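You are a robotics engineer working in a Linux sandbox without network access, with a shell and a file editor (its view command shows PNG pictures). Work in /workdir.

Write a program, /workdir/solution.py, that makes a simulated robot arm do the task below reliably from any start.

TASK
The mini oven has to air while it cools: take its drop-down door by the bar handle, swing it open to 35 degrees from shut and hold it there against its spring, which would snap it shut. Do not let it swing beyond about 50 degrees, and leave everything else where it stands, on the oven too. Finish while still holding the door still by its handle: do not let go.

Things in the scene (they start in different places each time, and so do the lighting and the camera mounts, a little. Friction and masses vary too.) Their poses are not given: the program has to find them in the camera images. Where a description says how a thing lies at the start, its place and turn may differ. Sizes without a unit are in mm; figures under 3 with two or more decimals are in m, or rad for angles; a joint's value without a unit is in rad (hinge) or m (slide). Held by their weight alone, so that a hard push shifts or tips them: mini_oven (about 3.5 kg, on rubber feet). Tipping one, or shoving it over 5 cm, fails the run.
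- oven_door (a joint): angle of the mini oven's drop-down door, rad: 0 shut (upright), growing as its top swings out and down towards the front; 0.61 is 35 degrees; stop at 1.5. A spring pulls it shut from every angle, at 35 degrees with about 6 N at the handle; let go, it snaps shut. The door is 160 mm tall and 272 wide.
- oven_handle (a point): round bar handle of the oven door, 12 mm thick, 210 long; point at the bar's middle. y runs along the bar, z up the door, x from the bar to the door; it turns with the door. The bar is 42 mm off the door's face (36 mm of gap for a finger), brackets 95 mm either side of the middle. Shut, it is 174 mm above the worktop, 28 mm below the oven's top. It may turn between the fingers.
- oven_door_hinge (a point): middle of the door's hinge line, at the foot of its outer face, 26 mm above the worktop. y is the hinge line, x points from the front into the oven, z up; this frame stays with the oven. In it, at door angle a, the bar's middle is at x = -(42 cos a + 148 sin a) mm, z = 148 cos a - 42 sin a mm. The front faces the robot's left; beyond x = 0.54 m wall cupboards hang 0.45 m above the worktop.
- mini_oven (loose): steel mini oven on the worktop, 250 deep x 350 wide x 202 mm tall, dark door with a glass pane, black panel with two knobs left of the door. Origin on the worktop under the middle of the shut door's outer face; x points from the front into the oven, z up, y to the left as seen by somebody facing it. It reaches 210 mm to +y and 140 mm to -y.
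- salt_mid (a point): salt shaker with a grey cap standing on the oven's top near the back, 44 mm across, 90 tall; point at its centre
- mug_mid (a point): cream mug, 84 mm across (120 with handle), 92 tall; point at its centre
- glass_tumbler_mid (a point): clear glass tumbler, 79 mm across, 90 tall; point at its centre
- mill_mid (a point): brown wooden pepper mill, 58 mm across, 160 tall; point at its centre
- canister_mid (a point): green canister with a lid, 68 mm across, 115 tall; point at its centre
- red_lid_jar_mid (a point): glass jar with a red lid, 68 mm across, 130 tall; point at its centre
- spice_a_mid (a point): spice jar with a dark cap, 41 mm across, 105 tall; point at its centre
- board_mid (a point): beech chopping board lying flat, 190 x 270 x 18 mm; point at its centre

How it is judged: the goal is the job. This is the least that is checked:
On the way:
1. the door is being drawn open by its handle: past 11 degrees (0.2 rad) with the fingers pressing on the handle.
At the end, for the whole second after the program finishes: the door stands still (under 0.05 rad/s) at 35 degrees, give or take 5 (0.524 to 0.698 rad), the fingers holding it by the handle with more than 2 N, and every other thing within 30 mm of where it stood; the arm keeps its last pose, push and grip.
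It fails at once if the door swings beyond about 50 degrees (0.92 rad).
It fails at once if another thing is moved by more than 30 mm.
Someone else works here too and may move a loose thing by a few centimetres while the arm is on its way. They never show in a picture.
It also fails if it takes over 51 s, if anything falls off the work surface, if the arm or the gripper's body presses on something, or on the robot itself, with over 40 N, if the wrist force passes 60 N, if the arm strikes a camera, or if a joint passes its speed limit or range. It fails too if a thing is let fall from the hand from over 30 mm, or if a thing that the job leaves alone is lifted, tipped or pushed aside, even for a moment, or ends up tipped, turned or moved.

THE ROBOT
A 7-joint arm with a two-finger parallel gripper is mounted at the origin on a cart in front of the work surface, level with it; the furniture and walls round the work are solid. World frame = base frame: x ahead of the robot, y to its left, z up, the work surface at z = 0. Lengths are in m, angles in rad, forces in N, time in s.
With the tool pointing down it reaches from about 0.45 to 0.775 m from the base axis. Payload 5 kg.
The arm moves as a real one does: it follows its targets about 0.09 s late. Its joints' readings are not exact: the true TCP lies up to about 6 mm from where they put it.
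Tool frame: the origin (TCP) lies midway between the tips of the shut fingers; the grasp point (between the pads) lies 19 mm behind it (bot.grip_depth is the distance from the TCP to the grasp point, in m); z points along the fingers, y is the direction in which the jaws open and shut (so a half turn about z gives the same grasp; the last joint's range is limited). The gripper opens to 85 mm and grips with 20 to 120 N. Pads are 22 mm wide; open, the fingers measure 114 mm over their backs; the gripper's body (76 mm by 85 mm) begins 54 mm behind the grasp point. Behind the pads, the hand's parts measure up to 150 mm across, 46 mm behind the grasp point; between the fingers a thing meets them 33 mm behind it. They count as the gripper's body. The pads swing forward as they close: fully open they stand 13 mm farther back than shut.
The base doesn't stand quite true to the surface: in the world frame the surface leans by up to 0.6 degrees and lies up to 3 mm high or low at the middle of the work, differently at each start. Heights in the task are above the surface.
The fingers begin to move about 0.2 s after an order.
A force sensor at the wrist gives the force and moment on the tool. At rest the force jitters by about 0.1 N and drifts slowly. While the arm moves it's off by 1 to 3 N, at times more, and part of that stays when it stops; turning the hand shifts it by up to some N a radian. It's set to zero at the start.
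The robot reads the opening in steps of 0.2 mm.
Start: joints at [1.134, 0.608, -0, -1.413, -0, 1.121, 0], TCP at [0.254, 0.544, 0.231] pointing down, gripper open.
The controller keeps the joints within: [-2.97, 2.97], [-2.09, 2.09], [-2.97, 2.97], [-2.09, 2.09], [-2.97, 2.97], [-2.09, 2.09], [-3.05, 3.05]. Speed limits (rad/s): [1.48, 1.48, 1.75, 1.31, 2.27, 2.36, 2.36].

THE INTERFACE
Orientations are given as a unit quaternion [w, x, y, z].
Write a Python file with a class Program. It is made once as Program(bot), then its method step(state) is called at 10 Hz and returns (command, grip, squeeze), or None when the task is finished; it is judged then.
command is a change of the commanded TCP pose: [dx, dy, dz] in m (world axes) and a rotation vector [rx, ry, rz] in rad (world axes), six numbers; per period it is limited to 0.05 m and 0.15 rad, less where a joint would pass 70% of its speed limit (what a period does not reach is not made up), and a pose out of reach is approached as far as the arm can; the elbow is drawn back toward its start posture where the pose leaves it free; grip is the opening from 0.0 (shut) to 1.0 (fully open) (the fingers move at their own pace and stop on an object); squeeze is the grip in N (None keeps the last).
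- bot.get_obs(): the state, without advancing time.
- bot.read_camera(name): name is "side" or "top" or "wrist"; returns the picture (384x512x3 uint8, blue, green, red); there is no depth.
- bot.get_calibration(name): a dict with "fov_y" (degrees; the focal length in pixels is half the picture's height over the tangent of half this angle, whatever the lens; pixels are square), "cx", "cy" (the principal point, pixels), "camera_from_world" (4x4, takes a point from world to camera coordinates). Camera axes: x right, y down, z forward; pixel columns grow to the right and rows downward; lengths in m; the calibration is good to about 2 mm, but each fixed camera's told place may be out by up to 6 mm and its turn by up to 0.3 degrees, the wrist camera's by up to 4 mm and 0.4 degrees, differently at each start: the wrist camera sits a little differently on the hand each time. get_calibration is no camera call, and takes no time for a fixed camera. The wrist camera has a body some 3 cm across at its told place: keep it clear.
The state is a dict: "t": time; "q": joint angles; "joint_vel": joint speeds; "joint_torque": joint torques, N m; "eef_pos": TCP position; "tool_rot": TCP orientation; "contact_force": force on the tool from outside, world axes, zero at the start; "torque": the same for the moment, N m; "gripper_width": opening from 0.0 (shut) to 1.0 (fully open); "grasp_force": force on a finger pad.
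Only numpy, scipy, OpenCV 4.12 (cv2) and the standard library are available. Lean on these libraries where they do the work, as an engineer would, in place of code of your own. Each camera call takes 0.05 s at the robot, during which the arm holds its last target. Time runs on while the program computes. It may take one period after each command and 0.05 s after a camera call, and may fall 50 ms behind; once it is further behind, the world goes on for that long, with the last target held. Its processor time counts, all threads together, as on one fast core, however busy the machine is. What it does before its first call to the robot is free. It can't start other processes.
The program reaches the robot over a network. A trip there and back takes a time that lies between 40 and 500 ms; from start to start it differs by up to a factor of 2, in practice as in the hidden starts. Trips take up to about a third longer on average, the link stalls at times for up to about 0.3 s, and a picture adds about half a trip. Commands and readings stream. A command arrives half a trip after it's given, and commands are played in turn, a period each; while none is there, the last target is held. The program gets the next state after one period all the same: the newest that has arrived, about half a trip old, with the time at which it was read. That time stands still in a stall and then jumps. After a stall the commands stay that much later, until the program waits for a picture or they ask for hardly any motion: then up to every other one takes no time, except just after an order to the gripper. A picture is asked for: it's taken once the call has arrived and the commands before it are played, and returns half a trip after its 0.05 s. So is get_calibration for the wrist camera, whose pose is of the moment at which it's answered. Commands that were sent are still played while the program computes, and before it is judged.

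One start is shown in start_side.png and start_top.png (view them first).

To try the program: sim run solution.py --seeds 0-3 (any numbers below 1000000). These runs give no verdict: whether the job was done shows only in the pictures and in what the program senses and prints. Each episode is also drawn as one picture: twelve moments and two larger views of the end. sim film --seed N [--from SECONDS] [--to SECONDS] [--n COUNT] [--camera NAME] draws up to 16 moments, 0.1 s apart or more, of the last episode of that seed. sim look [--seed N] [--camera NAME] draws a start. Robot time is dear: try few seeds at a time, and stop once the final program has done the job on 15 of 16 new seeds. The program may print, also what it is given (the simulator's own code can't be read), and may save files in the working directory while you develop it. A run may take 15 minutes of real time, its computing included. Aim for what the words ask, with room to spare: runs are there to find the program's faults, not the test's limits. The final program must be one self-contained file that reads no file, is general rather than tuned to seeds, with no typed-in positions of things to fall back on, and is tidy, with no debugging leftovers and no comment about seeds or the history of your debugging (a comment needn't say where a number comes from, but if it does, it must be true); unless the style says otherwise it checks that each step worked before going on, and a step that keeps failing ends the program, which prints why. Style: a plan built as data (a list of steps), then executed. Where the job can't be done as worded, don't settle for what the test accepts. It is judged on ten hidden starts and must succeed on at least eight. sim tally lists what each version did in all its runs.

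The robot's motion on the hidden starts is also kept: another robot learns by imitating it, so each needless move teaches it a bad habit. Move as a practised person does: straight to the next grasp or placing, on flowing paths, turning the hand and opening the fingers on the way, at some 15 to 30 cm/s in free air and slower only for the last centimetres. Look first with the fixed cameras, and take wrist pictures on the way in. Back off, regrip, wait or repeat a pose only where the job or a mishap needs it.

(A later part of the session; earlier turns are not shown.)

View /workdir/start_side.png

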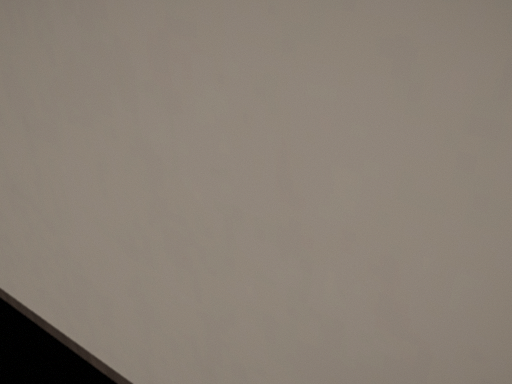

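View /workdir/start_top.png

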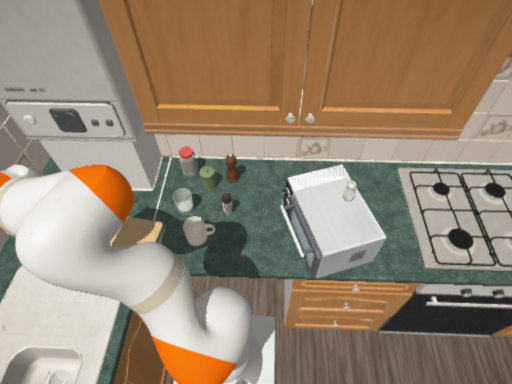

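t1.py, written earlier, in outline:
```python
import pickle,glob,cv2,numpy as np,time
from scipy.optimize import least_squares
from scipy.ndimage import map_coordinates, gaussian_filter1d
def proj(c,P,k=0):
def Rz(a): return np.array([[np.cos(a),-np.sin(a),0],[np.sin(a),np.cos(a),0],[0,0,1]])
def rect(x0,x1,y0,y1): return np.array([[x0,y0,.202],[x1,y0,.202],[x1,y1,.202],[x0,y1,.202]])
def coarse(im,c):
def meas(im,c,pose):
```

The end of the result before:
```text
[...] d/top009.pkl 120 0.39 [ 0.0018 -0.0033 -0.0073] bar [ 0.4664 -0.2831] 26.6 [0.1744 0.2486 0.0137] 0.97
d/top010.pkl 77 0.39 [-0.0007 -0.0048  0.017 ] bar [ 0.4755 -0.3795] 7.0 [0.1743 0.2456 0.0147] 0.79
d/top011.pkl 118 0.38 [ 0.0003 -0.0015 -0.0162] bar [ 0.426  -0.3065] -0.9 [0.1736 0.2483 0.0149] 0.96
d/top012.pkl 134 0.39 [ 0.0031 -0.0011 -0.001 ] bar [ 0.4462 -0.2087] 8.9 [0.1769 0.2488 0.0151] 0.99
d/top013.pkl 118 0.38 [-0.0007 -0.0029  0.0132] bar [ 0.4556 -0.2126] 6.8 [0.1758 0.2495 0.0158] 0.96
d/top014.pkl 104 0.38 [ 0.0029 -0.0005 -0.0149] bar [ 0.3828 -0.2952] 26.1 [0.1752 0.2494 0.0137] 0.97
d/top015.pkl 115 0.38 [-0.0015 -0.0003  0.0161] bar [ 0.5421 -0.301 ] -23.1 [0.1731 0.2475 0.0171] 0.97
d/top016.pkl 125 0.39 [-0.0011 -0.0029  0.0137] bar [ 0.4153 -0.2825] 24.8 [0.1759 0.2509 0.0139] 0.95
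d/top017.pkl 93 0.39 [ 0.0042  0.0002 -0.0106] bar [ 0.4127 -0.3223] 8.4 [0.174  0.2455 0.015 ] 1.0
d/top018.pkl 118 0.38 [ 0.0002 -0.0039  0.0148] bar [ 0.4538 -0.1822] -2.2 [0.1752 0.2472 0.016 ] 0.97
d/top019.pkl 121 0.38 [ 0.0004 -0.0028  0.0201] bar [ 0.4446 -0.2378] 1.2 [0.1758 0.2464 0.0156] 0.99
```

```bash
cd /workdir; cat > t2.py <<'E'
import numpy as np, itertools
from scipy.spatial.transform import Rotation as R, Slerp
np.set_printoptions(precision=3,suppress=True,linewidth=170)
S=np.array([0,0,.36])
def bar(a): return np.array([-(.042*np.cos(a)+.148*np.sin(a)),0,.026+.148*np.cos(a)-.042*np.sin(a)])
def margins(W):
    v=W-S;d=np.linalg.norm(v,axis=-1,keepdims=True);u=v/d
    up=np.array([0,0,1.])-u*u[...,2:];up/=np.linalg.norm(up,axis=-1,keepdims=True)
    al=(d**2+.42**2-.4**2)/(2*d);E=S+al*u+np.sqrt(np.maximum(.42**2-al**2,0))*up
    c=np.min([np.hypot(np.maximum(.54-P[...,0],0),np.maximum(.45-P[...,2],0)) for P in [W+(E-W)*k for k in (0,.1,.2,.3,.45)]],0)
    return d[...,0],c
for bx,by,yaw in [(.435,-.234,5),(.385,-.244,24),(.41,-.18,14),(.416,-.377,10),(.466,-.283,27),(.475,-.38,7),(.383,-.295,26),(.542,-.3,-23),(.454,-.18,-2),(.36,-.19,28),(.57,-.2,-28),(.57,-.38,-28),(.5,-.2,0)]:
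    Ro=R.from_euler('z',yaw-90,degrees=True).as_matrix();o=np.array([bx,by,.174])-Ro@bar(0)
    t,l,s=[a.ravel() for a in np.meshgrid(np.radians(np.arange(30,61,5)),np.radians(np.arange(-35,36,2.5)),np.arange(-.05,.051,.01))]
    out=np.c_[-np.sin(t),0*t,np.cos(t)];back=out*np.cos(l)[:,None]+np.outer(np.sin(l),[0,1,0])
    W=np.array([p+back*.283+np.outer(s,[0,1,0]) for p in (bar(0)+.09*out,bar(0),bar(.3),bar(.61))])@Ro.T+o
    d,c=margins(W);d=d.min(0);c=c.min(0)
    cost=((t-np.radians(45))/.3)**2+(l/.4)**2+(s/.05)**2+(np.maximum(.44-d,0)/.006)**2+(np.maximum(.115-c,0)/.006)**2
    i=cost.argmin();print(bx,by,yaw,'t,l,s',np.degrees([t[i],l[i]]),round(s[i],3),'reach',d[i].round(3),'cup',c[i].round(3),W[0,i],W[-1,i])
E
python3 t2.py; python3 - <<'E'
import pickle,numpy as np,cv2
im,c=pickle.load(open('/workdir/d/top000.pkl','rb'))
f=192/np.tan(np.radians(c['fov_y'])/2);T=np.linalg.inv(c['camera_from_world'])
for n,u,v in [('knob',298,121),('knob',319,122),('cupboard low edge',300,141),('door low',300,130),('boiler low',130,138),('boiler low2',155,192)]:
    d=T[:3,:3]@[(u-c['cx'])/f,(v-c['cy'])/f,1]
    print(n,[(T[:3,3]+d*(x-T[0,3])/d[0]).round(3) for x in (.54,.6)])
E
```

```text
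0.435 -0.234 5 t,l,s [55.  5.] 0.0 reach 0.44 cup 0.124 [0.433 0.072 0.387] [0.433 0.075 0.285]
0.385 -0.244 24 t,l,s [50. 30.] 0.03 reach 0.442 cup 0.119 [0.437 0.06  0.389] [0.434 0.068 0.281]
0.41 -0.18 14 t,l,s [50. 15.] 0.01 reach 0.439 cup 0.124 [0.423 0.11  0.408] [0.421 0.118 0.299]
0.416 -0.377 10 t,l,s [40.  12.5] -0.01 reach 0.439 cup 0.114 [ 0.426 -0.136  0.455] [ 0.422 -0.117  0.335]
0.466 -0.283 27 t,l,s [50. 20.] 0.01 reach 0.439 cup 0.113 [0.437 0.008 0.403] [0.434 0.016 0.294]
0.475 -0.38 7 t,l,s [50.  -2.5] 0.0 reach 0.44 cup 0.118 [ 0.428 -0.098  0.414] [ 0.427 -0.09   0.305]
0.383 -0.295 26 t,l,s [45. 35.] 0.01 reach 0.438 cup 0.113 [ 0.438 -0.015  0.402] [ 0.432 -0.003  0.287]
0.542 -0.3 -23 t,l,s [ 60. -35.] -0.03 reach 0.451 cup 0.116 [0.474 0.032 0.335] [0.474 0.031 0.239]
0.454 -0.18 -2 t,l,s [55. -5.] 0.0 reach 0.441 cup 0.118 [0.44  0.125 0.387] [0.44  0.129 0.285]
0.36 -0.19 28 t,l,s [45. 35.] 0.03 reach 0.437 cup 0.127 [0.423 0.101 0.402] [0.417 0.113 0.287]
0.57 -0.2 -28 t,l,s [60. 35.] 0.0 reach 0.817 cup 0.11 [ 0.844 -0.03   0.335] [ 0.844 -0.031  0.239]
0.57 -0.38 -28 t,l,s [60. 35.] 0.0 reach 0.857 cup 0.11 [ 0.844 -0.21   0.335] [ 0.844 -0.211  0.239]
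0.5 -0.2 0 t,l,s [ 55. -10.] -0.01 reach 0.443 cup 0.118 [0.441 0.102 0.385] [0.441 0.106 0.283]
knob [array([ 0.54 , -0.188,  0.567]), array([ 0.6  , -0.194,  0.517])]
knob [array([ 0.54 , -0.247,  0.566]), array([ 0.6  , -0.258,  0.516])]
cupboard low edge [array([ 0.54 , -0.201,  0.491]), array([ 0.6  , -0.208,  0.435])]
door low [array([ 0.54 , -0.197,  0.534]), array([ 0.6  , -0.204,  0.482])]
boiler low [array([0.54 , 0.32 , 0.479]), array([0.6  , 0.355, 0.422])]
boiler low2 [array([0.54 , 0.307, 0.21 ]), array([0.6  , 0.341, 0.131])]
```

```bash
cd /workdir; cat > p2.py <<'E'
import numpy as np, cv2, pickle, time
from scipy.spatial.transform import Rotation as R, Slerp
from scipy.optimize import least_squares
from scipy.ndimage import map_coordinates, gaussian_filter1d
#VISION
S=np.array([0,0,.36])
def bar(a): return np.array([-(.042*np.cos(a)+.148*np.sin(a)),0,.026+.148*np.cos(a)-.042*np.sin(a)])
class Program:
    def __init__(s,bot): s.bot=bot; s.g=s.run(); s.log=[]
    def step(s,st):
        s.st=st; s.log.append(st); return next(s.g,None)
    def go(s,p,r):
        c=np.r_[p-s.p,(r*s.r.inv()).as_rotvec()]; s.p,s.r=p,r
        return c,s.grip,25
    def run(s):
        b=s.bot;D={}
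        s.p=s.st['eef_pos'];s.r=R.from_quat(s.st['tool_rot'],scalar_first=True)
        D['top']=(b.read_camera('top'),b.get_calibration('top'))
        m,pose=coarse(*D['top']);D['pose']=pose
        Ro=Rz(pose[2]);o=np.array([pose[0],pose[1],0])
        t,l,y=[a.ravel() for a in np.meshgrid(np.radians(np.arange(35,56,2.5)),np.radians(np.arange(-35,36,2.5)),np.arange(-.05,.051,.01))]
        out=np.c_[-np.sin(t),0*t,np.cos(t)];back=out*np.cos(l)[:,None]+np.outer(np.sin(l),[0,1,0])
        W=np.array([p+back*.283+np.outer(y,[0,1,0]) for p in (bar(0)+.09*out,bar(0),bar(.3),bar(.61))])@Ro.T+o
        d=np.linalg.norm(W-S,axis=-1).min(0)
        cost=((t-np.radians(48))/.3)**2+(l/.4)**2+(y/.05)**2+(np.maximum(.44-d,0)/.006)**2+(np.maximum(W[...,0].max(0)-.45,0)/.008)**2
        i=cost.argmin();print(pose,np.degrees([t[i],l[i]]),y[i],W[:,i])
        z=-back[i];yy=np.array([np.cos(t[i]),0,np.sin(t[i])]);x=np.cross(yy,z)
        if x[1]<0: x,yy=-x,-yy
        r1=R.from_matrix(Ro@np.c_[x,yy,z]);W0=s.p-s.r.apply([0,0,.299]);W1=W[0,i]
        sl=Slerp([0,1],R.concatenate([s.r,r1]));s.grip=.4
        for u in np.linspace(0,1,36)[1:]:
            u=u*u*(3-2*u);w=W0+(W1-W0)*u;v=w-S;d=np.linalg.norm(v)
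            w=S+v/d*max(d,.43)
            yield s.go(w+sl(u).apply([0,0,.299]),sl(u))
        D['w']=[]
        for k in range(2):
            t0=s.st['t'];im=b.read_camera('wrist');ob=b.get_obs();c=b.get_calibration('wrist');D['w'].append((im,c,ob))
            print(t0,ob['t'],ob['eef_pos']-s.p,ob['q'])
            if k==0:
                p0=s.p
                for u in np.linspace(0,1,7)[1:]: yield s.go(p0-Ro@out[i]*.03*u*u*(3-2*u),s.r)
        D['top2']=b.read_camera('top');D['log']=s.log
        n=time.time_ns();pickle.dump(D,open(f'/workdir/d/w_{n}.pkl','wb'));print('ID',n)
E
python3 - <<'E'
v=open('t1.py').read();v=v[v.index('np.set_print'):v.index('def meas')]
open('p2x.py','w').write(open('p2.py').read().replace('#VISION',v))
E
cat > ren.py <<'E'
import re,os,sys
t=open('log.txt').read()
for blk in re.split(r'(?=^seed \d+:)',t,flags=re.M):
    m=re.match(r'seed (\d+)',blk);n=re.search(r'ID (\d+)',blk)
    if m and n: os.rename(f'd/w_{n[1]}.pkl',f'd/{sys.argv[1]}{int(m[1]):03d}.pkl')
E
for s in 0 4 15 6; do sim run p2x.py --seeds $s | tee log.txt; python3 ren.py w; done
python3 - <<'E'
import pickle,cv2,numpy as np,glob
rows=[]
for f in sorted(glob.glob('d/w0*')):
    D=pickle.load(open(f,'rb'));rows.append(np.hstack([D['w'][0][0],D['w'][1][0],D['top2']]))
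cv2.imwrite('m.png',np.vstack(rows))
E
```

View /workdir/m.png

```text
seed 0: ran (6.84 s, 0.16 s of it while the program computed)
  peaks (forces smoothed over 0.04 s; joint_speed as a share of its limit): {'wrist_N': 1.08, 'joint_speed': 0.29}
  printed:
    [ 0.4431 -0.274  -1.5184] [47.5  2.5] 6.938893903907228e-18 [[ 0.4388  0.043   0.4258]
     [ 0.4423 -0.0233  0.365 ]
     [ 0.4401  0.0185  0.346 ]
     [ 0.4383  0.0538  0.3143]]
    3.8417 4.0917 [-0.      0.0001  0.    ] [ 0.6479  0.5614 -0.6827 -1.9928 -0.6657  0.8578  0.4896]
    4.8333 5.1 [-0.0001  0.      0.0001] [ 0.5822  0.6037 -0.6645 -2.0014 -0.6968  0.7878  0.5105]
    ID 1799215147535902190
seed 0 drawn, picture: /workdir/pics/film_23_0.png
1 run
seed 4: ran (7.1 s, 0.1 s of it while the program computed)
  peaks (forces smoothed over 0.04 s; joint_speed as a share of its limit): {'wrist_N': 3.0, 'joint_speed': 0.29}
  printed:
    [ 0.3989 -0.2827 -1.1519] [50. 25.] 0.05000000000000002 [[0.4288 0.0671 0.3967]
     [0.4569 0.0041 0.3389]
     [0.4398 0.0424 0.3198]
     [0.4255 0.0746 0.2881]]
    3.8 4.25 [-0. -0. -0.] [ 0.6757  0.6079 -0.6424 -2.0222 -0.7047  0.9859  0.3812]
    4.9917 5.2917 [-0.0001  0.0001  0.0001] [ 0.6108  0.6619 -0.6286 -2.0069 -0.7251  0.9244  0.3897]
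    ID 1799215176782695068
seed 4 drawn, picture: /workdir/pics/film_24_4.png
1 run
seed 15: ran (6.66 s, 0.17 s of it while the program computed)
  peaks (forces smoothed over 0.04 s; joint_speed as a share of its limit): {'wrist_N': 2.17, 'joint_speed': 0.34}
  printed:
    [ 0.5271 -0.3393 -1.9897] [ 35.  -32.5] -0.04 [[ 0.4454 -0.0506  0.4432]
     [ 0.4244 -0.0977  0.3695]
     [ 0.4415 -0.0595  0.3505]
     [ 0.4558 -0.0272  0.3188]]
    3.825 4.0917 [-0.0001  0.0002 -0.    ] [ 0.5633  0.6019 -0.8606 -1.9637 -0.6696  0.3879  0.7164]
    4.8 5.0167 [-0.      0.0001  0.0001] [ 0.5362  0.6623 -0.8751 -1.9889 -0.6813  0.2988  0.7487]
    ID 1799215207486097579
seed 15 drawn, picture: /workdir/pics/film_25_15.png
1 run
seed 6: ran (7.23 s, 0.18 s of it while the program computed)
  peaks (forces smoothed over 0.04 s; joint_speed as a share of its limit): {'wrist_N': 3.22, 'joint_speed': 0.38}
  printed:
    [ 0.4231 -0.4172 -1.3614] [45.  12.5] 0.010000000000000009 [[ 0.4302 -0.1079  0.433 ]
     [ 0.4435 -0.1702  0.3694]
     [ 0.4348 -0.1292  0.3503]
     [ 0.4274 -0.0947  0.3186]]
    3.9 4.3667 [-0.0001  0.0001 -0.    ] [ 0.3314  0.5615 -0.7198 -1.9823 -0.7255  0.6849  0.1691]
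    5.125 5.4167 [-0.0001  0.0001  0.0001] [ 0.2645  0.6219 -0.6977 -1.9626 -0.7387  0.6241  0.1821]
    ID 1799215233746779139
seed 6 drawn, picture: /workdir/pics/film_26_6.png
1 run
```

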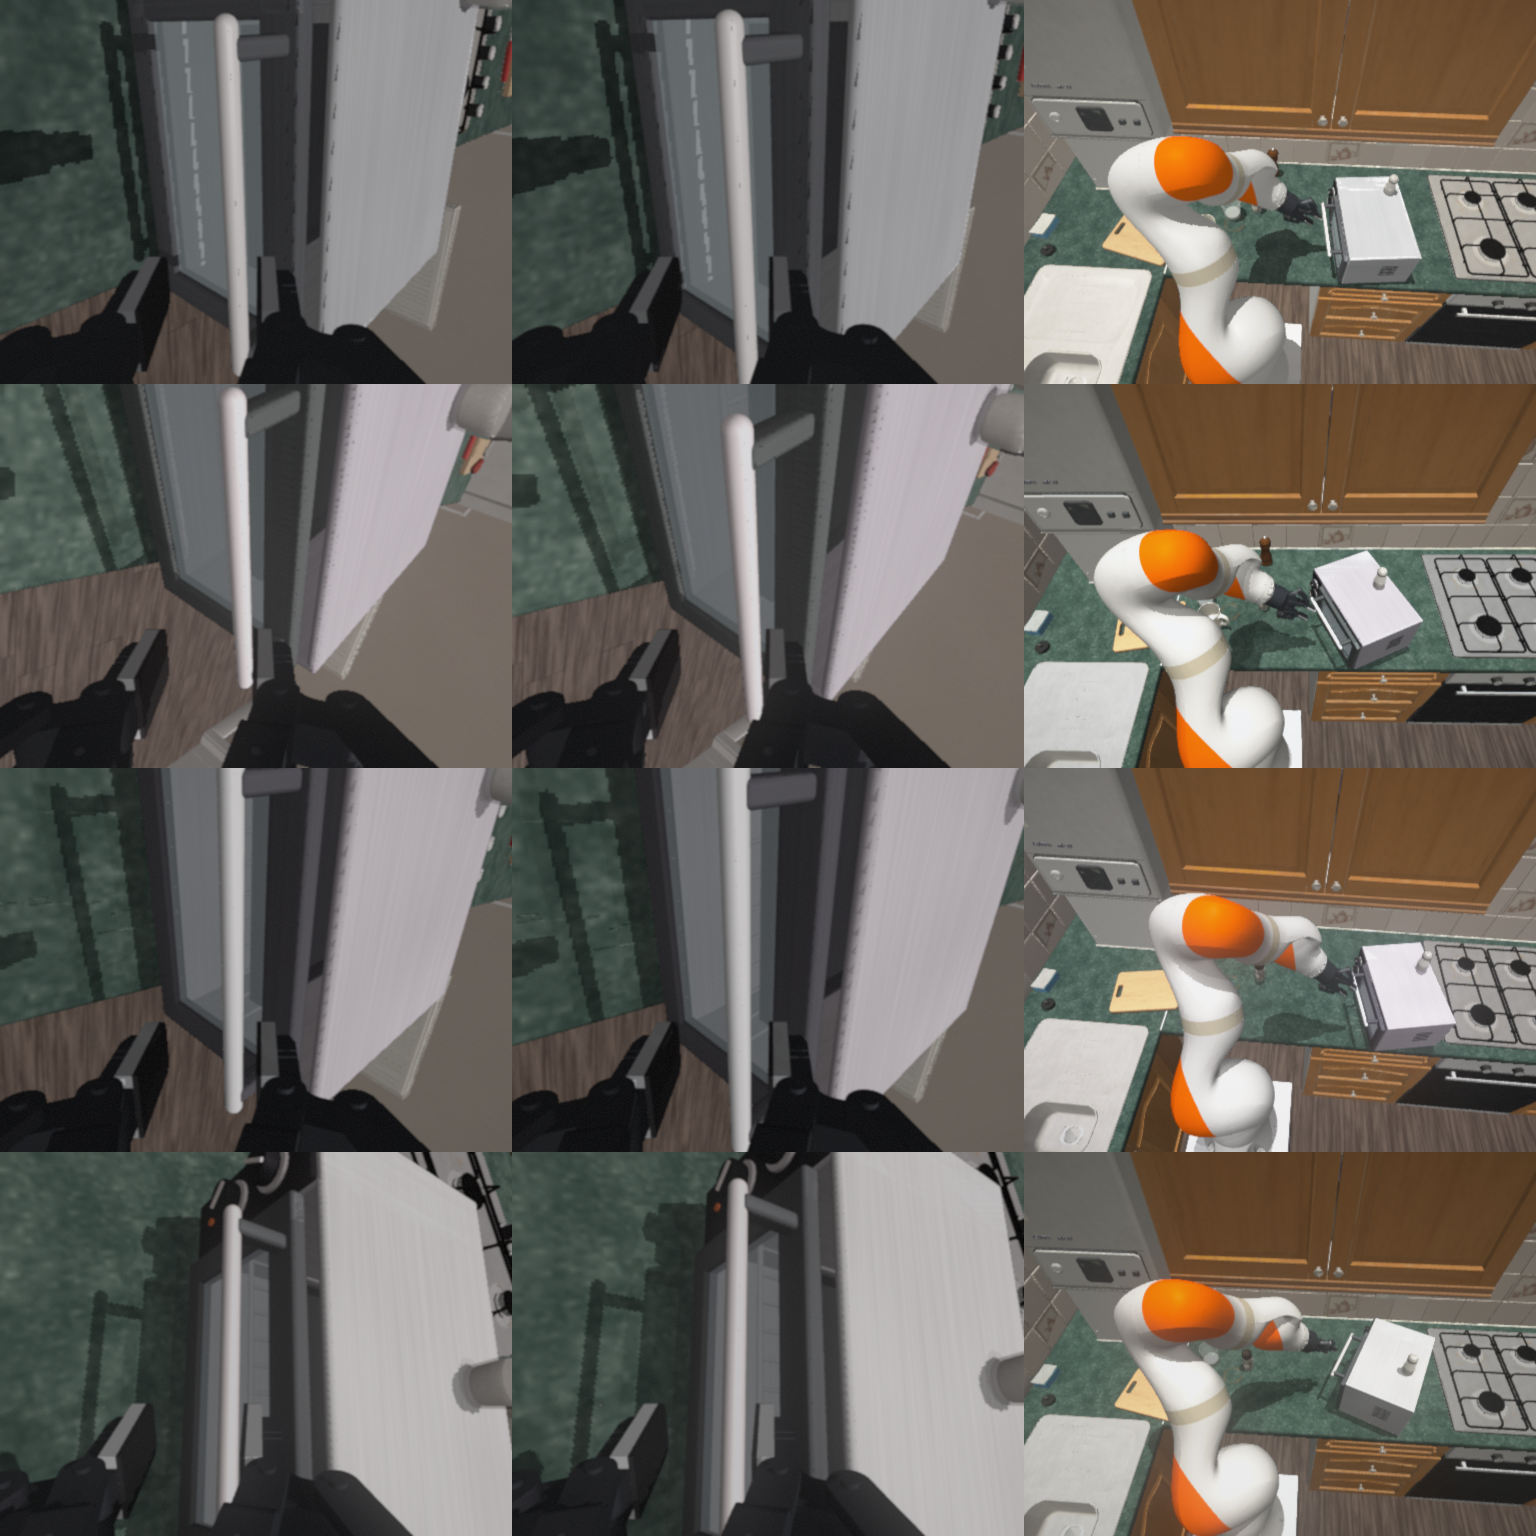

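```bash
cd /workdir; cat > t3.py <<'E'
import pickle,glob,cv2,numpy as np,time
from scipy.optimize import least_squares
from scipy.ndimage import map_coordinates, gaussian_filter1d
from t1 import proj,Rz
np.set_printoptions(precision=4,suppress=True,linewidth=170)
def model(v,c,g):
    # v: x,y,z,yaw ; g: front, back, halfwidth, bar r, half len
    Ro=Rz(v[3]);o=np.array(v[:3]);eye=(np.linalg.inv(c['camera_from_world'])[:3,3]-o)@Ro
    u=np.linspace(.05,.95,30)[:,None];P=[];N=[];K=[]
    def add(A,B,n,k,u=u):
        P.append(np.array(A)+u*(np.array(B)-A));N.append(np.tile(n,(len(u),1)));K.extend([k]*len(u))
    f,b,h,r,L=g
    add([f,-.14,.202],[f,.21,.202],[-1,0,0],0);add([b,-.14,.202],[b,.21,.202],[1,0,0],1)
    add([f,.035-h,.202],[b,.035-h,.202],[0,-1,0],2);add([f,.035+h,.202],[b,.035+h,.202],[0,1,0],3)
    B=np.array([-.042,0,.174]);s=np.cross(B-eye,[0,1,0]);s/=np.linalg.norm(s)
    for k,sg in enumerate((1,-1)):
        add(B+sg*r*s-[0,.095,0],B+sg*r*s+[0,.095,0],sg*s,4+k)
        e=np.array([0,sg*L,0]);d=B+e-eye;d/=np.linalg.norm(d);n=np.array([0,sg,0])-d*d[1]*sg;n/=np.linalg.norm(n)
        add(B+e+r*n,B+e+r*n,n,6+k,u[:1])
    return np.vstack(P)@Ro.T+o,np.vstack(N)@Ro.T,np.array(K)
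G=[.015,.248,.175,.006,.105]
def measure(im,c,v,rad):
    g=im.min(2).astype(np.float32);P,N,K=model(v,c,G)
    uv=proj(c,P);T=np.cross(N,[0,0,1]);T[K>=4]=Rz(v[3])[:,1]
    n=proj(c,P+N*.001)-uv;t=proj(c,P+T*.001)-uv;t/=np.linalg.norm(t,axis=1)[:,None]
    n=np.where((K<6)[:,None],n-t*(n*t).sum(1)[:,None],n);n/=np.linalg.norm(n,axis=1)[:,None]
    o=np.arange(-rad,rad+.1,.25);q=uv[:,None]+o[:,None]*n[:,None]
    pr=map_coordinates(g,[q[...,1],q[...,0]],order=1,cval=np.nan);d=-gaussian_filter1d(pr,4,order=1)*4
    m=uv+n*o[np.nan_to_num(d).argmax(1)][:,None]
    ok=np.isfinite(d).all(1)&(np.nan_to_num(d).max(1)>3)&((m[:,1]<240)|((m[:,0]>325)&(m[:,1]<310))|(K==6)|(K==7))
    return m,n,ok,K
if __name__=='__main__':
  ims=[];AL=[]
  for f in sorted(glob.glob('d/w0*')):
    D=pickle.load(open(f,'rb'));p=D['pose']
    for im,c,ob in D['w']:
        v=np.array([p[0],p[1],0,p[2]])
        for rad in (22,10,6):
            m,n,ok,K=measure(im,c,v,rad)
            res=lambda v:np.r_[((proj(c,model(v,c,G)[0])-m)*n).sum(1)[ok],v[2]/.002]
            r=least_squares(res,v,loss='soft_l1',f_scale=1,x_scale=.001);v=r.x
        e=((proj(c,model(v,c,G)[0])-m)*n).sum(1)
        print(f,v-[p[0],p[1],0,p[2]],np.array([np.median(e[ok&(K==k)]) if (ok&(K==k)).any() else np.nan for k in range(8)]).round(1))
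        AL.append((c,m,n,ok,v,f))
        o=cv2.resize(im,None,fx=1.5,fy=1.5)
        for a,b in zip(proj(c,model(v,c,G)[0])[ok],m[ok]): cv2.circle(o,tuple(int(x) for x in a*1.5+.75),1,(0,255,0),-1);cv2.circle(o,tuple(int(x) for x in b*1.5+.75),1,(0,0,255),-1)
        ims.append(o)
  cv2.imwrite('m.png',np.vstack([np.hstack(ims[0:4:2]),np.hstack(ims[4::2])]))
  def res(z):
    return np.concatenate([((proj(c,model(z[6+i//2*4:10+i//2*4],c,z[1:6])[0],z[0])-m)*n).sum(1)[ok] for i,(c,m,n,ok,v,f) in enumerate(AL)])
  r=least_squares(res,np.r_[0,G,np.concatenate([a[4] for a in AL[::2]])],loss='soft_l1',f_scale=.5,x_scale='jac')
  print(r.x[:6],r.x[6:].reshape(-1,4)-[a[4] for a in AL[::2]],np.median(abs(r.fun)))
E
python3 t3.py
```

View /workdir/m.png

```text
d/w000.pkl [-0.0154 -0.008   0.0007  0.02  ] [-4.2 -0.3 -0.   nan  0.6  1.7 -1.1 -4.2]
d/w000.pkl [-0.0144 -0.0076 -0.0005  0.0251] [-4.3 -0.3 -0.1  nan  0.9  1.6 -0.3  nan]
d/w004.pkl [-0.0024 -0.0145  0.0012  0.0026] [-0.6 -2.7 -0.1  nan  1.2  1.9  nan  0.2]
d/w004.pkl [-0.0023 -0.0146  0.0003  0.0157] [-0.7 -1.6 -0.1  nan  1.5  2.   nan  2.9]
d/w006.pkl [-0.0144 -0.0059  0.0046 -0.0218] [-3.7 -1.4 -0.   nan  1.3  2.2  nan -0.4]
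d/w006.pkl [-0.017  -0.0064  0.003  -0.0125] [-1.2 -1.4  0.1  nan  1.3  2.3  nan  nan]
d/w015.pkl [ 0.0027 -0.0113 -0.0106 -0.0016] [ 0.1  0.1  nan  0.3  1.1  1.8 -3.2  nan]
d/w015.pkl [ 0.0003 -0.0087 -0.0116  0.0058] [ 0.3  0.1  nan  0.2  0.9  2.1 -5.   nan]
[0.0198 0.0209 0.2796 0.1932 0.0057 0.1177] [[-0.0098 -0.0137 -0.0141  0.0183]
 [-0.0045 -0.0105 -0.0077  0.0076]
 [-0.0072 -0.0115 -0.012   0.0085]
 [-0.001  -0.0128 -0.0206  0.0085]] 0.7344126822193736
```

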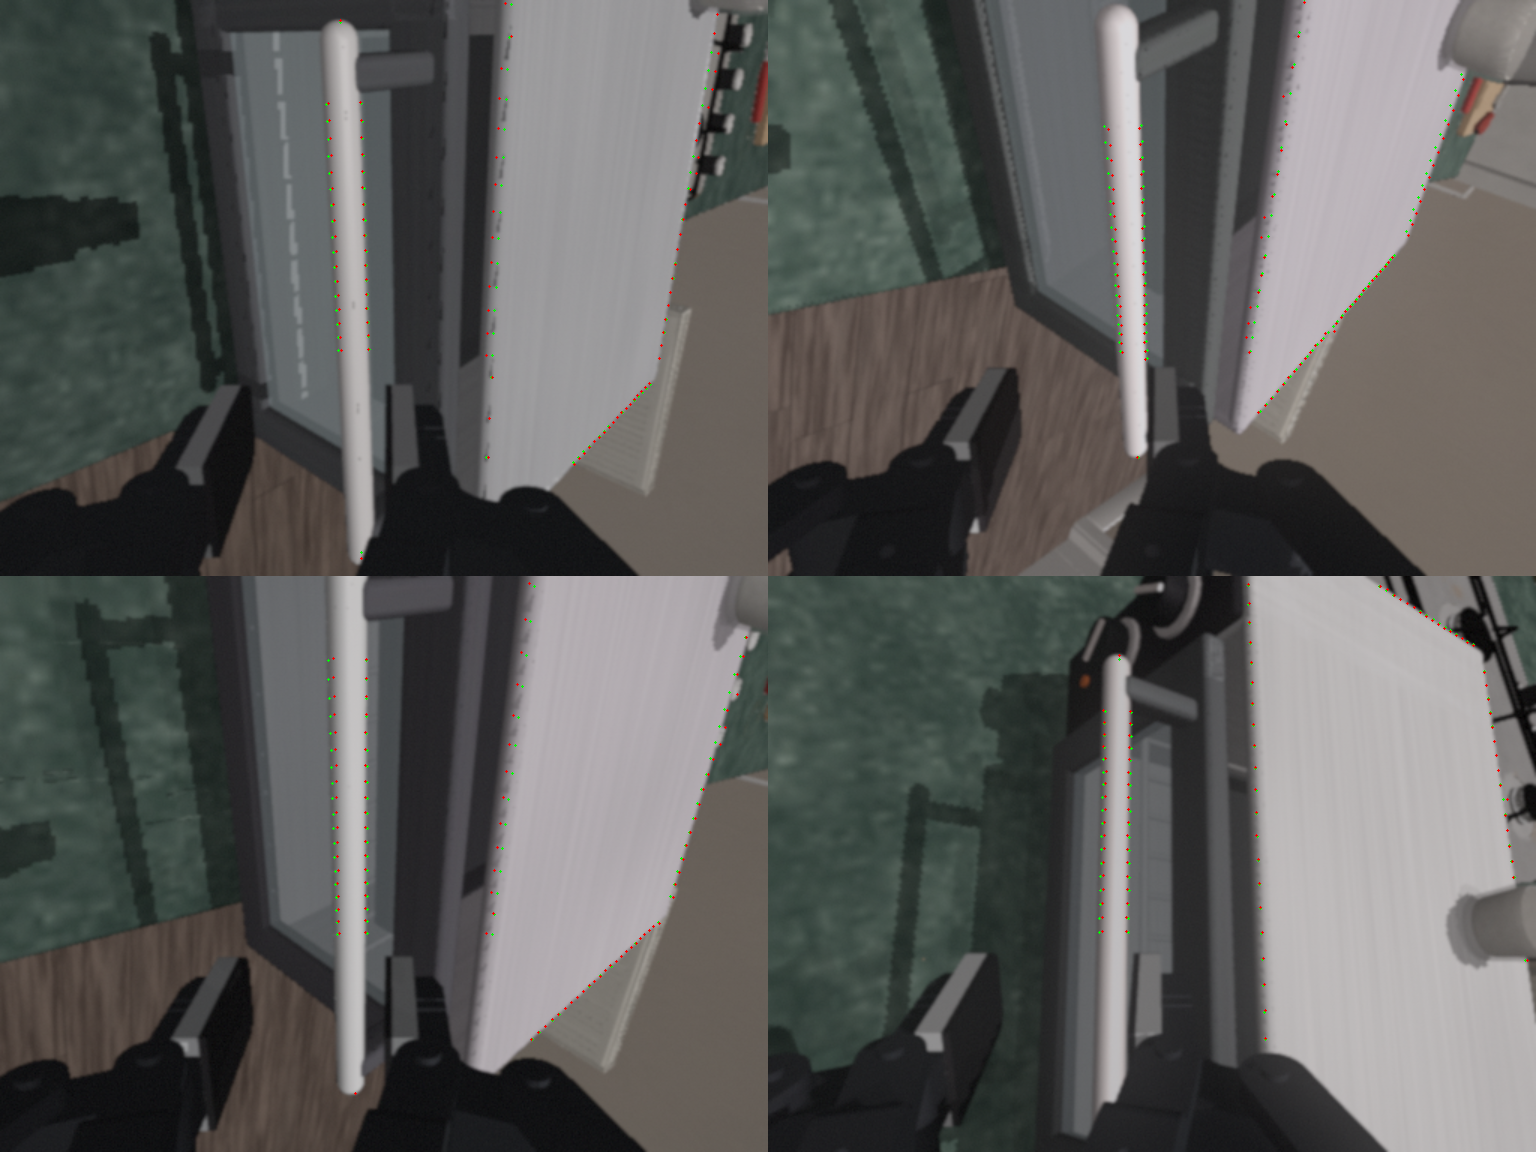

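```bash
cd /workdir; python3 - <<'E'
t=open('p2x.py').read()
a=t.index("        for k in range(2):");b=t.index("        D['top2']")
t=t[:a]+'''        p0=s.p;yy=Ro@yy;ou=Ro@out[i];al=Ro[:,1]
        for k,off in enumerate([0*yy,.06*yy+.01*ou,.03*yy+.07*ou,-.06*yy+.06*ou,-.06*yy+.0*ou,-.04*ou]):
            if k:
                q=s.p
                for u in np.linspace(0,1,8)[1:]: yield s.go(q+(p0+off-q)*u*u*(3-2*u),s.r)
            im=b.read_camera('wrist');ob=b.get_obs();c=b.get_calibration('wrist');D['w'].append((im,c,ob))
'''+t[b:]
open('p3x.py','w').write(t)
E
for s in 15 8; do sim run p3x.py --seeds $s | tee log.txt; python3 ren.py mv; done
python3 - <<'E'
import pickle,cv2,numpy as np,glob
rows=[]
for f in sorted(glob.glob('d/mv0*')):
    D=pickle.load(open(f,'rb'));rows+=[np.hstack([w[0] for w in D['w'][:3]]),np.hstack([w[0] for w in D['w'][3:]])]
cv2.imwrite('m.png',np.vstack(rows))
for f in sorted(glob.glob('d/w0*')):
    D=pickle.load(open(f,'rb'));print(D['w'][0][0][120:126,212:254].mean((0,2)).astype(int).tolist())
E
```

View /workdir/m.png

```text
seed 15: ran (11.12 s, 0.17 s of it while the program computed)
  peaks (forces smoothed over 0.04 s; joint_speed as a share of its limit): {'wrist_N': 3.51, 'joint_speed': 0.34}
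  printed:
    [ 0.5271 -0.3393 -1.9897] [ 35.  -32.5] -0.04 [[ 0.4454 -0.0506  0.4432]
     [ 0.4244 -0.0977  0.3695]
     [ 0.4415 -0.0595  0.3505]
     [ 0.4558 -0.0272  0.3188]]
    ID 1799215365386132242
seed 15 drawn, picture: /workdir/pics/film_27_15.png
1 run
seed 8: ran (10.99 s, 0.09 s of it while the program computed)
  peaks (forces smoothed over 0.04 s; joint_speed as a share of its limit): {'wrist_N': 4.55, 'joint_speed': 0.27}
  printed:
    [ 0.4531 -0.2322 -1.3614] [47.5  7.5] 0.010000000000000009 [[0.4335 0.0859 0.4244]
     [0.4473 0.021  0.3636]
     [0.4386 0.0619 0.3445]
     [0.4312 0.0965 0.3128]]
    ID 1799215400760902870
seed 8 drawn, picture: /workdir/pics/film_28_8.png
1 run
[106, 106, 106, 106, 105, 103, 97, 97, 104, 117, 128, 138, 146, 153, 159, 166, 171, 176, 183, 187, 190, 191, 191, 189, 185, 183, 181, 177, 167, 144, 118, 102, 93, 89, 89, 89, 89, 90, 89, 90, 89, 90]
[106, 106, 106, 106, 107, 107, 107, 106, 106, 105, 104, 103, 100, 99, 102, 109, 120, 133, 147, 159, 170, 177, 185, 191, 196, 201, 206, 211, 214, 215, 216, 216, 216, 215, 213, 201, 171, 126, 95, 89, 89, 89]
[107, 107, 106, 107, 107, 106, 103, 95, 92, 97, 107, 118, 129, 140, 150, 157, 164, 171, 177, 182, 187, 191, 194, 194, 194, 194, 195, 194, 192, 187, 177, 156, 128, 109, 104, 104, 104, 104, 100, 88, 78, 75]
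[40, 41, 43, 46, 49, 52, 55, 59, 62, 67, 77, 89, 104, 119, 133, 145, 155, 164, 172, 180, 186, 188, 189, 189, 189, 187, 183, 172, 149, 121, 103, 98, 97, 96, 95, 94, 93, 95, 100, 103, 101, 95]
```

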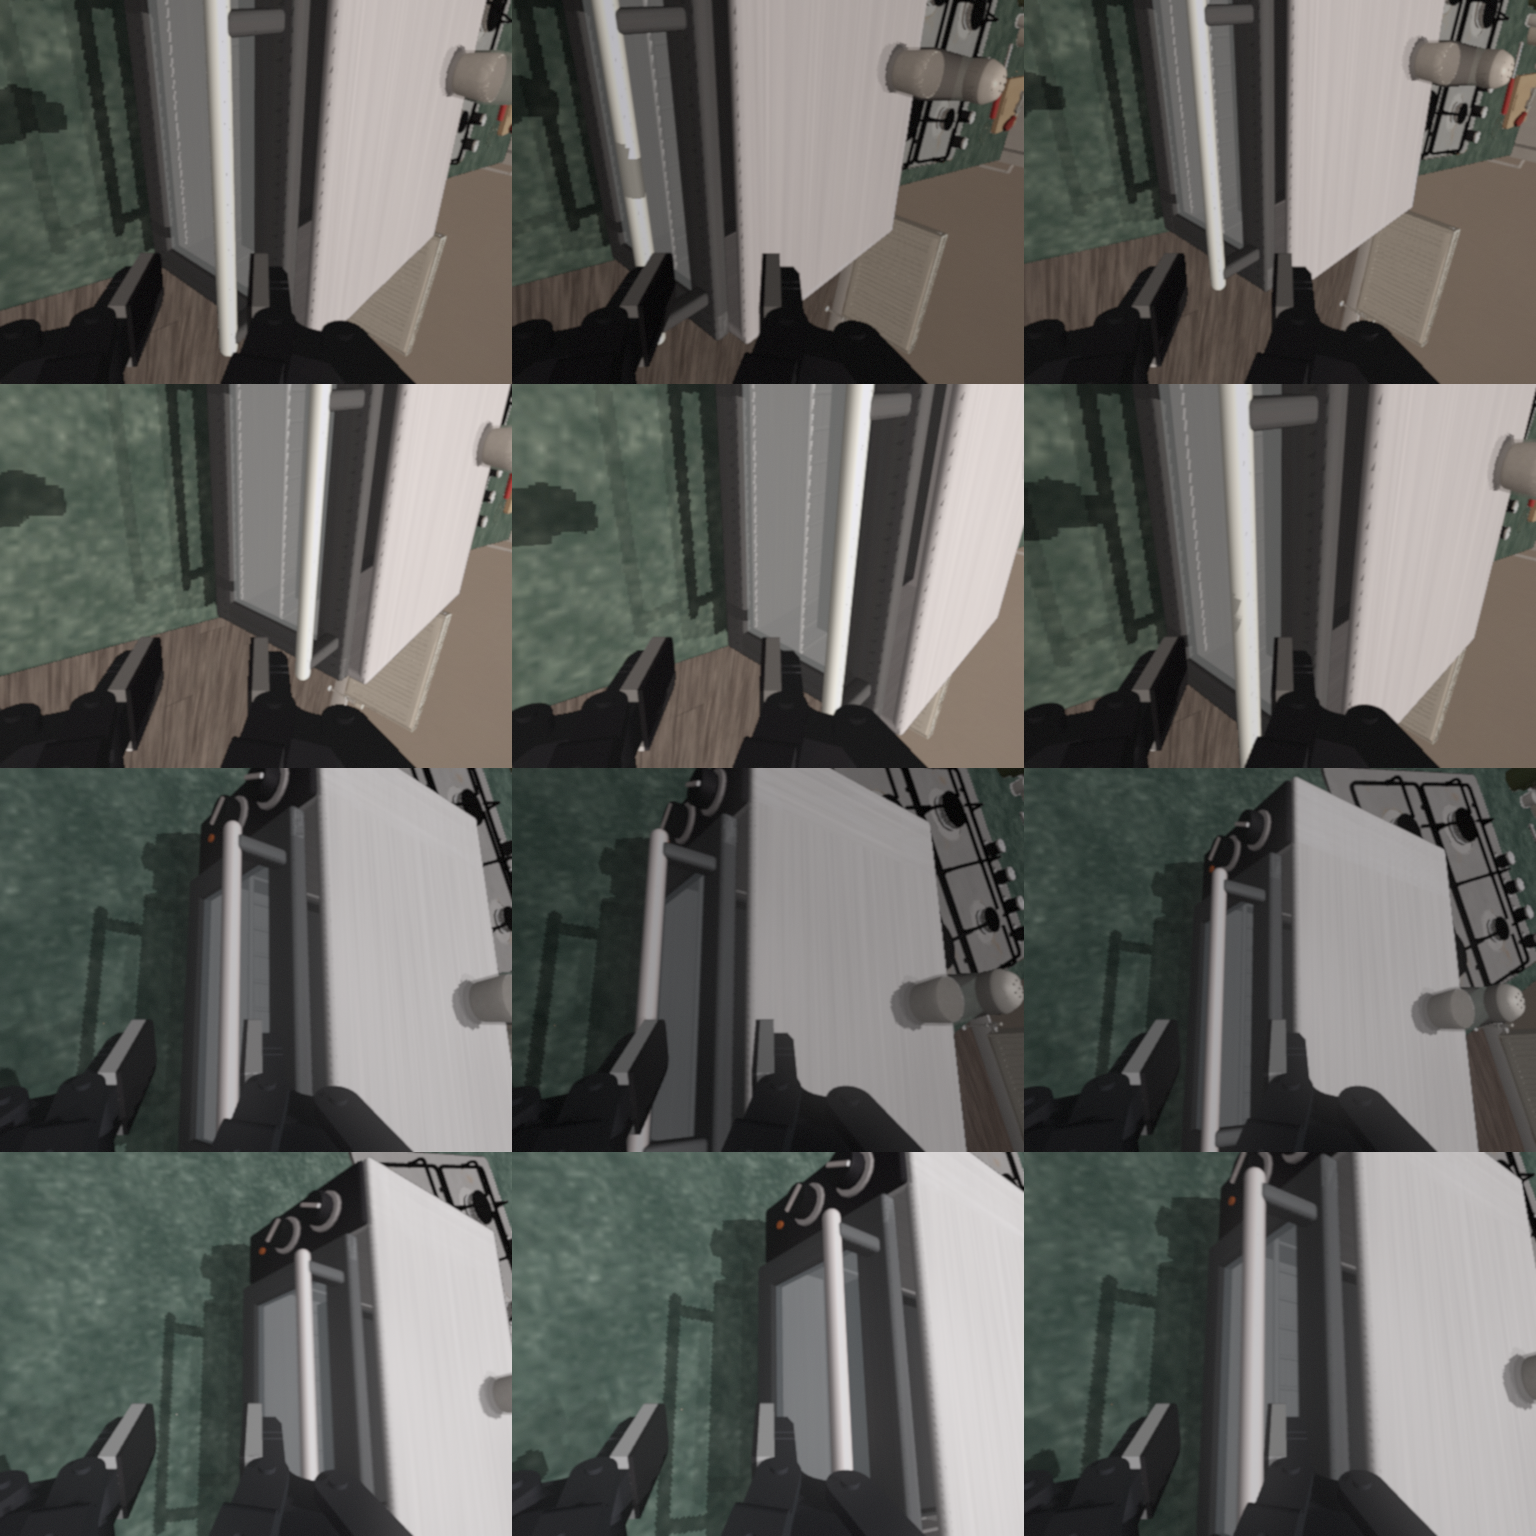

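```bash
cd /workdir; cat > t4.py <<'E'
from t3 import *
from scipy.spatial.transform import Rotation as R
import t3
def model2(v,c,g):
    # g: front, back, near, far, r_a, r_b, L, ztop
    Ro=R.from_euler('ZYX',v[3:6]).as_matrix();o=np.array(v[:3]);eye=(np.linalg.inv(c['camera_from_world'])[:3,3]-o)@Ro
    u=np.linspace(.05,.95,30)[:,None];P=[]
    def add(A,B,u=u): P.append(np.array(A)+u*(np.array(B)-A))
    f,b,n,fa,ra,rb,L,z=g
    add([f,-.14,z],[f,.21,z]);add([b,-.14,z],[b,.21,z]);add([.015,n,z],[.248,n,z]);add([.015,fa,z],[.248,fa,z])
    B=np.array([-.042,0,.174]);s=np.cross(B-eye,[0,1,0]);s/=np.linalg.norm(s)
    for sg,r in ((1,ra),(-1,rb)):
        add(B+sg*r*s-[0,.095,0],B+sg*r*s+[0,.095,0])
        e=np.array([0,sg*L,0]);d=B+e-eye;d/=np.linalg.norm(d);n=np.array([0,sg,0])-d*d[1]*sg;n/=np.linalg.norm(n)
        add(B+e+.006*n,B+e+.006*n,u[:1])
    return np.vstack(P)@Ro.T+o
AL=[];V=[]
for j,f in enumerate(sorted(glob.glob('d/mv0*'))+sorted(glob.glob('d/w0*'))):
    D=pickle.load(open(f,'rb'));p=D['pose'];v=np.array([p[0],p[1],0,p[2]])
    for i,(im,c,ob) in enumerate(D['w']):
        for rad in ((22,10,6) if i==0 else (9,6)):
            m,n,ok,K=measure(im,c,v,rad)
            res=lambda v:np.r_[((proj(c,model(v,c,G)[0])-m)*n).sum(1)[ok],v[2]/.002]
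            v=least_squares(res,v,loss='soft_l1',f_scale=1,x_scale=.001).x
        AL.append((c,m,n,ok,j))
    V.append([*v,0,0])
V=np.array(V)
def errs(z): return [((proj(c,model2(z[9+j*6:15+j*6],c,np.r_[z[1:5],.006,z[6:9]]),z[0])-m)*n).sum(1) for c,m,n,ok,j in AL]
w=np.where(K==0,.3,np.where(K==5,.5,1))
def res(z): return np.concatenate([(e*w)[a[3]] for e,a in zip(errs(z),AL)]+[z[9:].reshape(-1,6)[:,4:].ravel()/.003,[(z[8]-.202)/.0001]])
r=least_squares(res,np.r_[0,.015,.248,-.14,.21,.006,.006,.105,.202,V.ravel()],loss='cauchy',f_scale=.5,x_scale='jac')
print(r.x[:9]);print(r.x[9:].reshape(-1,6));print(np.median(abs(r.fun)))
for e,a in zip(errs(r.x),AL):
    ok=a[3];print(a[4],np.array([np.median(e[ok&(K==k)]) if (ok&(K==k)).any() else np.nan for k in range(8)]).round(1))
print(model(V[0][:4],AL[0][0],G)[1][K==4][0])
E
python3 t4.py
```

```text
[      -0.0207        0.0156        0.2586        0.1169       -0.0439 -1672185.2166        0.0037       -0.1449        0.202 ]
[[ 0.1966 -0.286  -0.0035 -1.3803 -0.0217  0.0005]
 [ 0.7651 -0.4463 -0.0053 -1.9675  0.0199  0.0186]
 [ 0.1638 -0.3017 -0.0017 -1.4828 -0.0003  0.0001]
 [ 0.1572 -0.4014  0.0021 -1.1864  0.0005 -0.0211]
 [ 0.152  -0.4735  0.002  -1.3775 -0.0077 -0.0005]
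 [ 0.7657 -0.4556 -0.0117 -1.9942  0.0006  0.0007]]
0.7238664757498372
0 [ 3.8 -0.7 -0.9  nan -5.3  5.3  nan  0.1]
0 [ 0.3  0.  -0.1  nan -2.4  0.7  nan -0.6]
0 [-3.1  2.3  0.7  nan  1.4 -1.9  nan -0.2]
0 [-3.8  2.4  1.7  nan  0.5  0.1  nan  1.5]
0 [ 1.1 -0.  -0.2  nan -7.9  8.4  nan  nan]
0 [ 4.9 12.8 -1.1  nan -8.6  7.3  nan  nan]
1 [ 1.1 -0.2  nan -0.4 -1.1  1.2 -0.7  nan]
1 [ 1.1  0.2  nan -0.7  0.4 -2.5 -0.2  nan]
1 [-4.9  3.7  nan  1.1  5.9 -6.5  0.3  nan]
1 [-8.2  5.6  nan  3.8  6.9 -6.1  2.3  nan]
1 [-1.8  nan  nan  2.1  0.1  0.5  2.7  nan]
1 [ 0.4 -1.6  nan -1.8 -0.2 -0.   nan  nan]
2 [  -1.6   -0.4   -0.3    nan   -1.     0.2 -570.9   11.5]
2 [  -2.6    0.     1.     nan    0.1   -1.3 -614.6    nan]
3 [-0.4 -0.9 -0.3  nan  0.9 -0.1  nan  0.1]
3 [ 0.2  0.1  0.4  nan -0.2  1.4  nan  3.5]
4 [-1.5 -0.2 -0.2  nan -0.6  1.   nan  8.2]
4 [ 1.1  0.   0.7  nan  0.9 -1.1  nan  nan]
5 [ 2.1 -0.   nan -0.2 -0.1 -0.1  6.5  nan]
5 [-2.1  2.2  nan  1.1  5.2 -5.8  nan  nan]
[ 0.1468 -0.7211  0.6771]
```

```bash
cd /workdir; sed -i "s/\[(z\[8\]-.202)\/.0001\]\]/[(z[8]-.202)\/.0001,z[5]\/.01]]/; s/loss='cauchy',f_scale=.5,x_scale='jac'/loss='soft_l1',f_scale=.5,x_scale=.001/" t4.py; python3 t4.py; sed -i 's/^print(model.*//' t4.py; cat >> t4.py <<'E'
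ims=[]
allw=[w[0] for f in sorted(glob.glob('d/mv0*')) for w in pickle.load(open(f,'rb'))['w']]
for im,(c,m,n,ok,j) in zip(allw,AL):
    o=im.copy()
    for a,b in zip(proj(c,model2(r.x[9+j*6:15+j*6],c,np.r_[r.x[1:5],.006,r.x[6:9]]),r.x[0])[ok],m[ok]): cv2.circle(o,tuple(int(x) for x in a+.5),1,(0,255,0),-1);cv2.circle(o,tuple(int(x) for x in b+.5),1,(0,0,255),-1)
    ims.append(o)
cv2.imwrite('m.png',np.vstack([np.hstack(ims[i:i+3]) for i in (0,3,6,9)]))
E
python3 t4.py >/dev/null
```

```text
[-0.0521  0.0131  0.2528 -0.1401  0.2113  0.      0.0044  0.1097  0.202 ]
[[ 0.4521 -0.2305  0.0014 -1.3885 -0.0086 -0.0008]
 [ 0.5271 -0.3457 -0.0072 -1.9741  0.0012  0.0064]
 [ 0.4261 -0.2802  0.0017 -1.4887 -0.0032  0.0087]
 [ 0.395  -0.3006  0.0007 -1.1257 -0.0143  0.0138]
 [ 0.4064 -0.4256  0.0038 -1.3706 -0.0131  0.0107]
 [ 0.5271 -0.3424 -0.0044 -1.9764  0.0058  0.0042]]
0.9086847961921596
0 [ 1.1 -1.4 -0.6  nan -0.9  1.   nan -0.2]
0 [ 1.4 -1.2 -0.1  nan -0.5 -0.8  nan -1.9]
0 [-3.8  1.4  0.6  nan  4.1 -4.2  nan -2. ]
0 [-7.2  1.4  2.1  nan  5.7 -4.6  nan -0.2]
0 [-5.1  0.2 -0.2  nan -1.   1.8  nan  nan]
0 [-1.  13.2 -1.2  nan -5.5  5.4  nan  nan]
1 [ 2.8 -0.5  nan -0.9 -0.7  1.1 -1.1  nan]
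1 [ 4.3 -0.   nan -0.6  0.5 -2.1 -1.1  nan]
1 [-2.9  3.3  nan  1.   6.3 -6.6 -0.3  nan]
1 [-7.1  4.5  nan  2.7  7.1 -5.7  1.9  nan]
1 [-0.2  nan  nan -0.   0.1  1.1  2.4  nan]
1 [ 6.3 -3.9  nan -2.8 -4.8  5.4  nan  nan]
2 [-1.4 -0.3 -0.6  nan -1.5  1.2  0.3  3.8]
2 [-3.6  0.5  0.7  nan  0.8 -1.2 -0.6  nan]
3 [ 1.7 -1.1 -0.3  nan -0.5  1.   nan  2.7]
3 [ 0.1  0.4  0.5  nan  1.1 -0.5  nan  5.5]
4 [-0.1 -0.6 -0.3  nan -0.8  1.3  nan  4.5]
4 [ 0.5  0.4  0.4  nan  1.6 -1.7  nan  nan]
5 [ 2.1  0.1  nan -0.5 -1.1  1.8  0.6  nan]
5 [-1.2  1.9  nan  0.8  1.7 -0.9  nan  nan]
[ 0.1468 -0.7211  0.6771]
```

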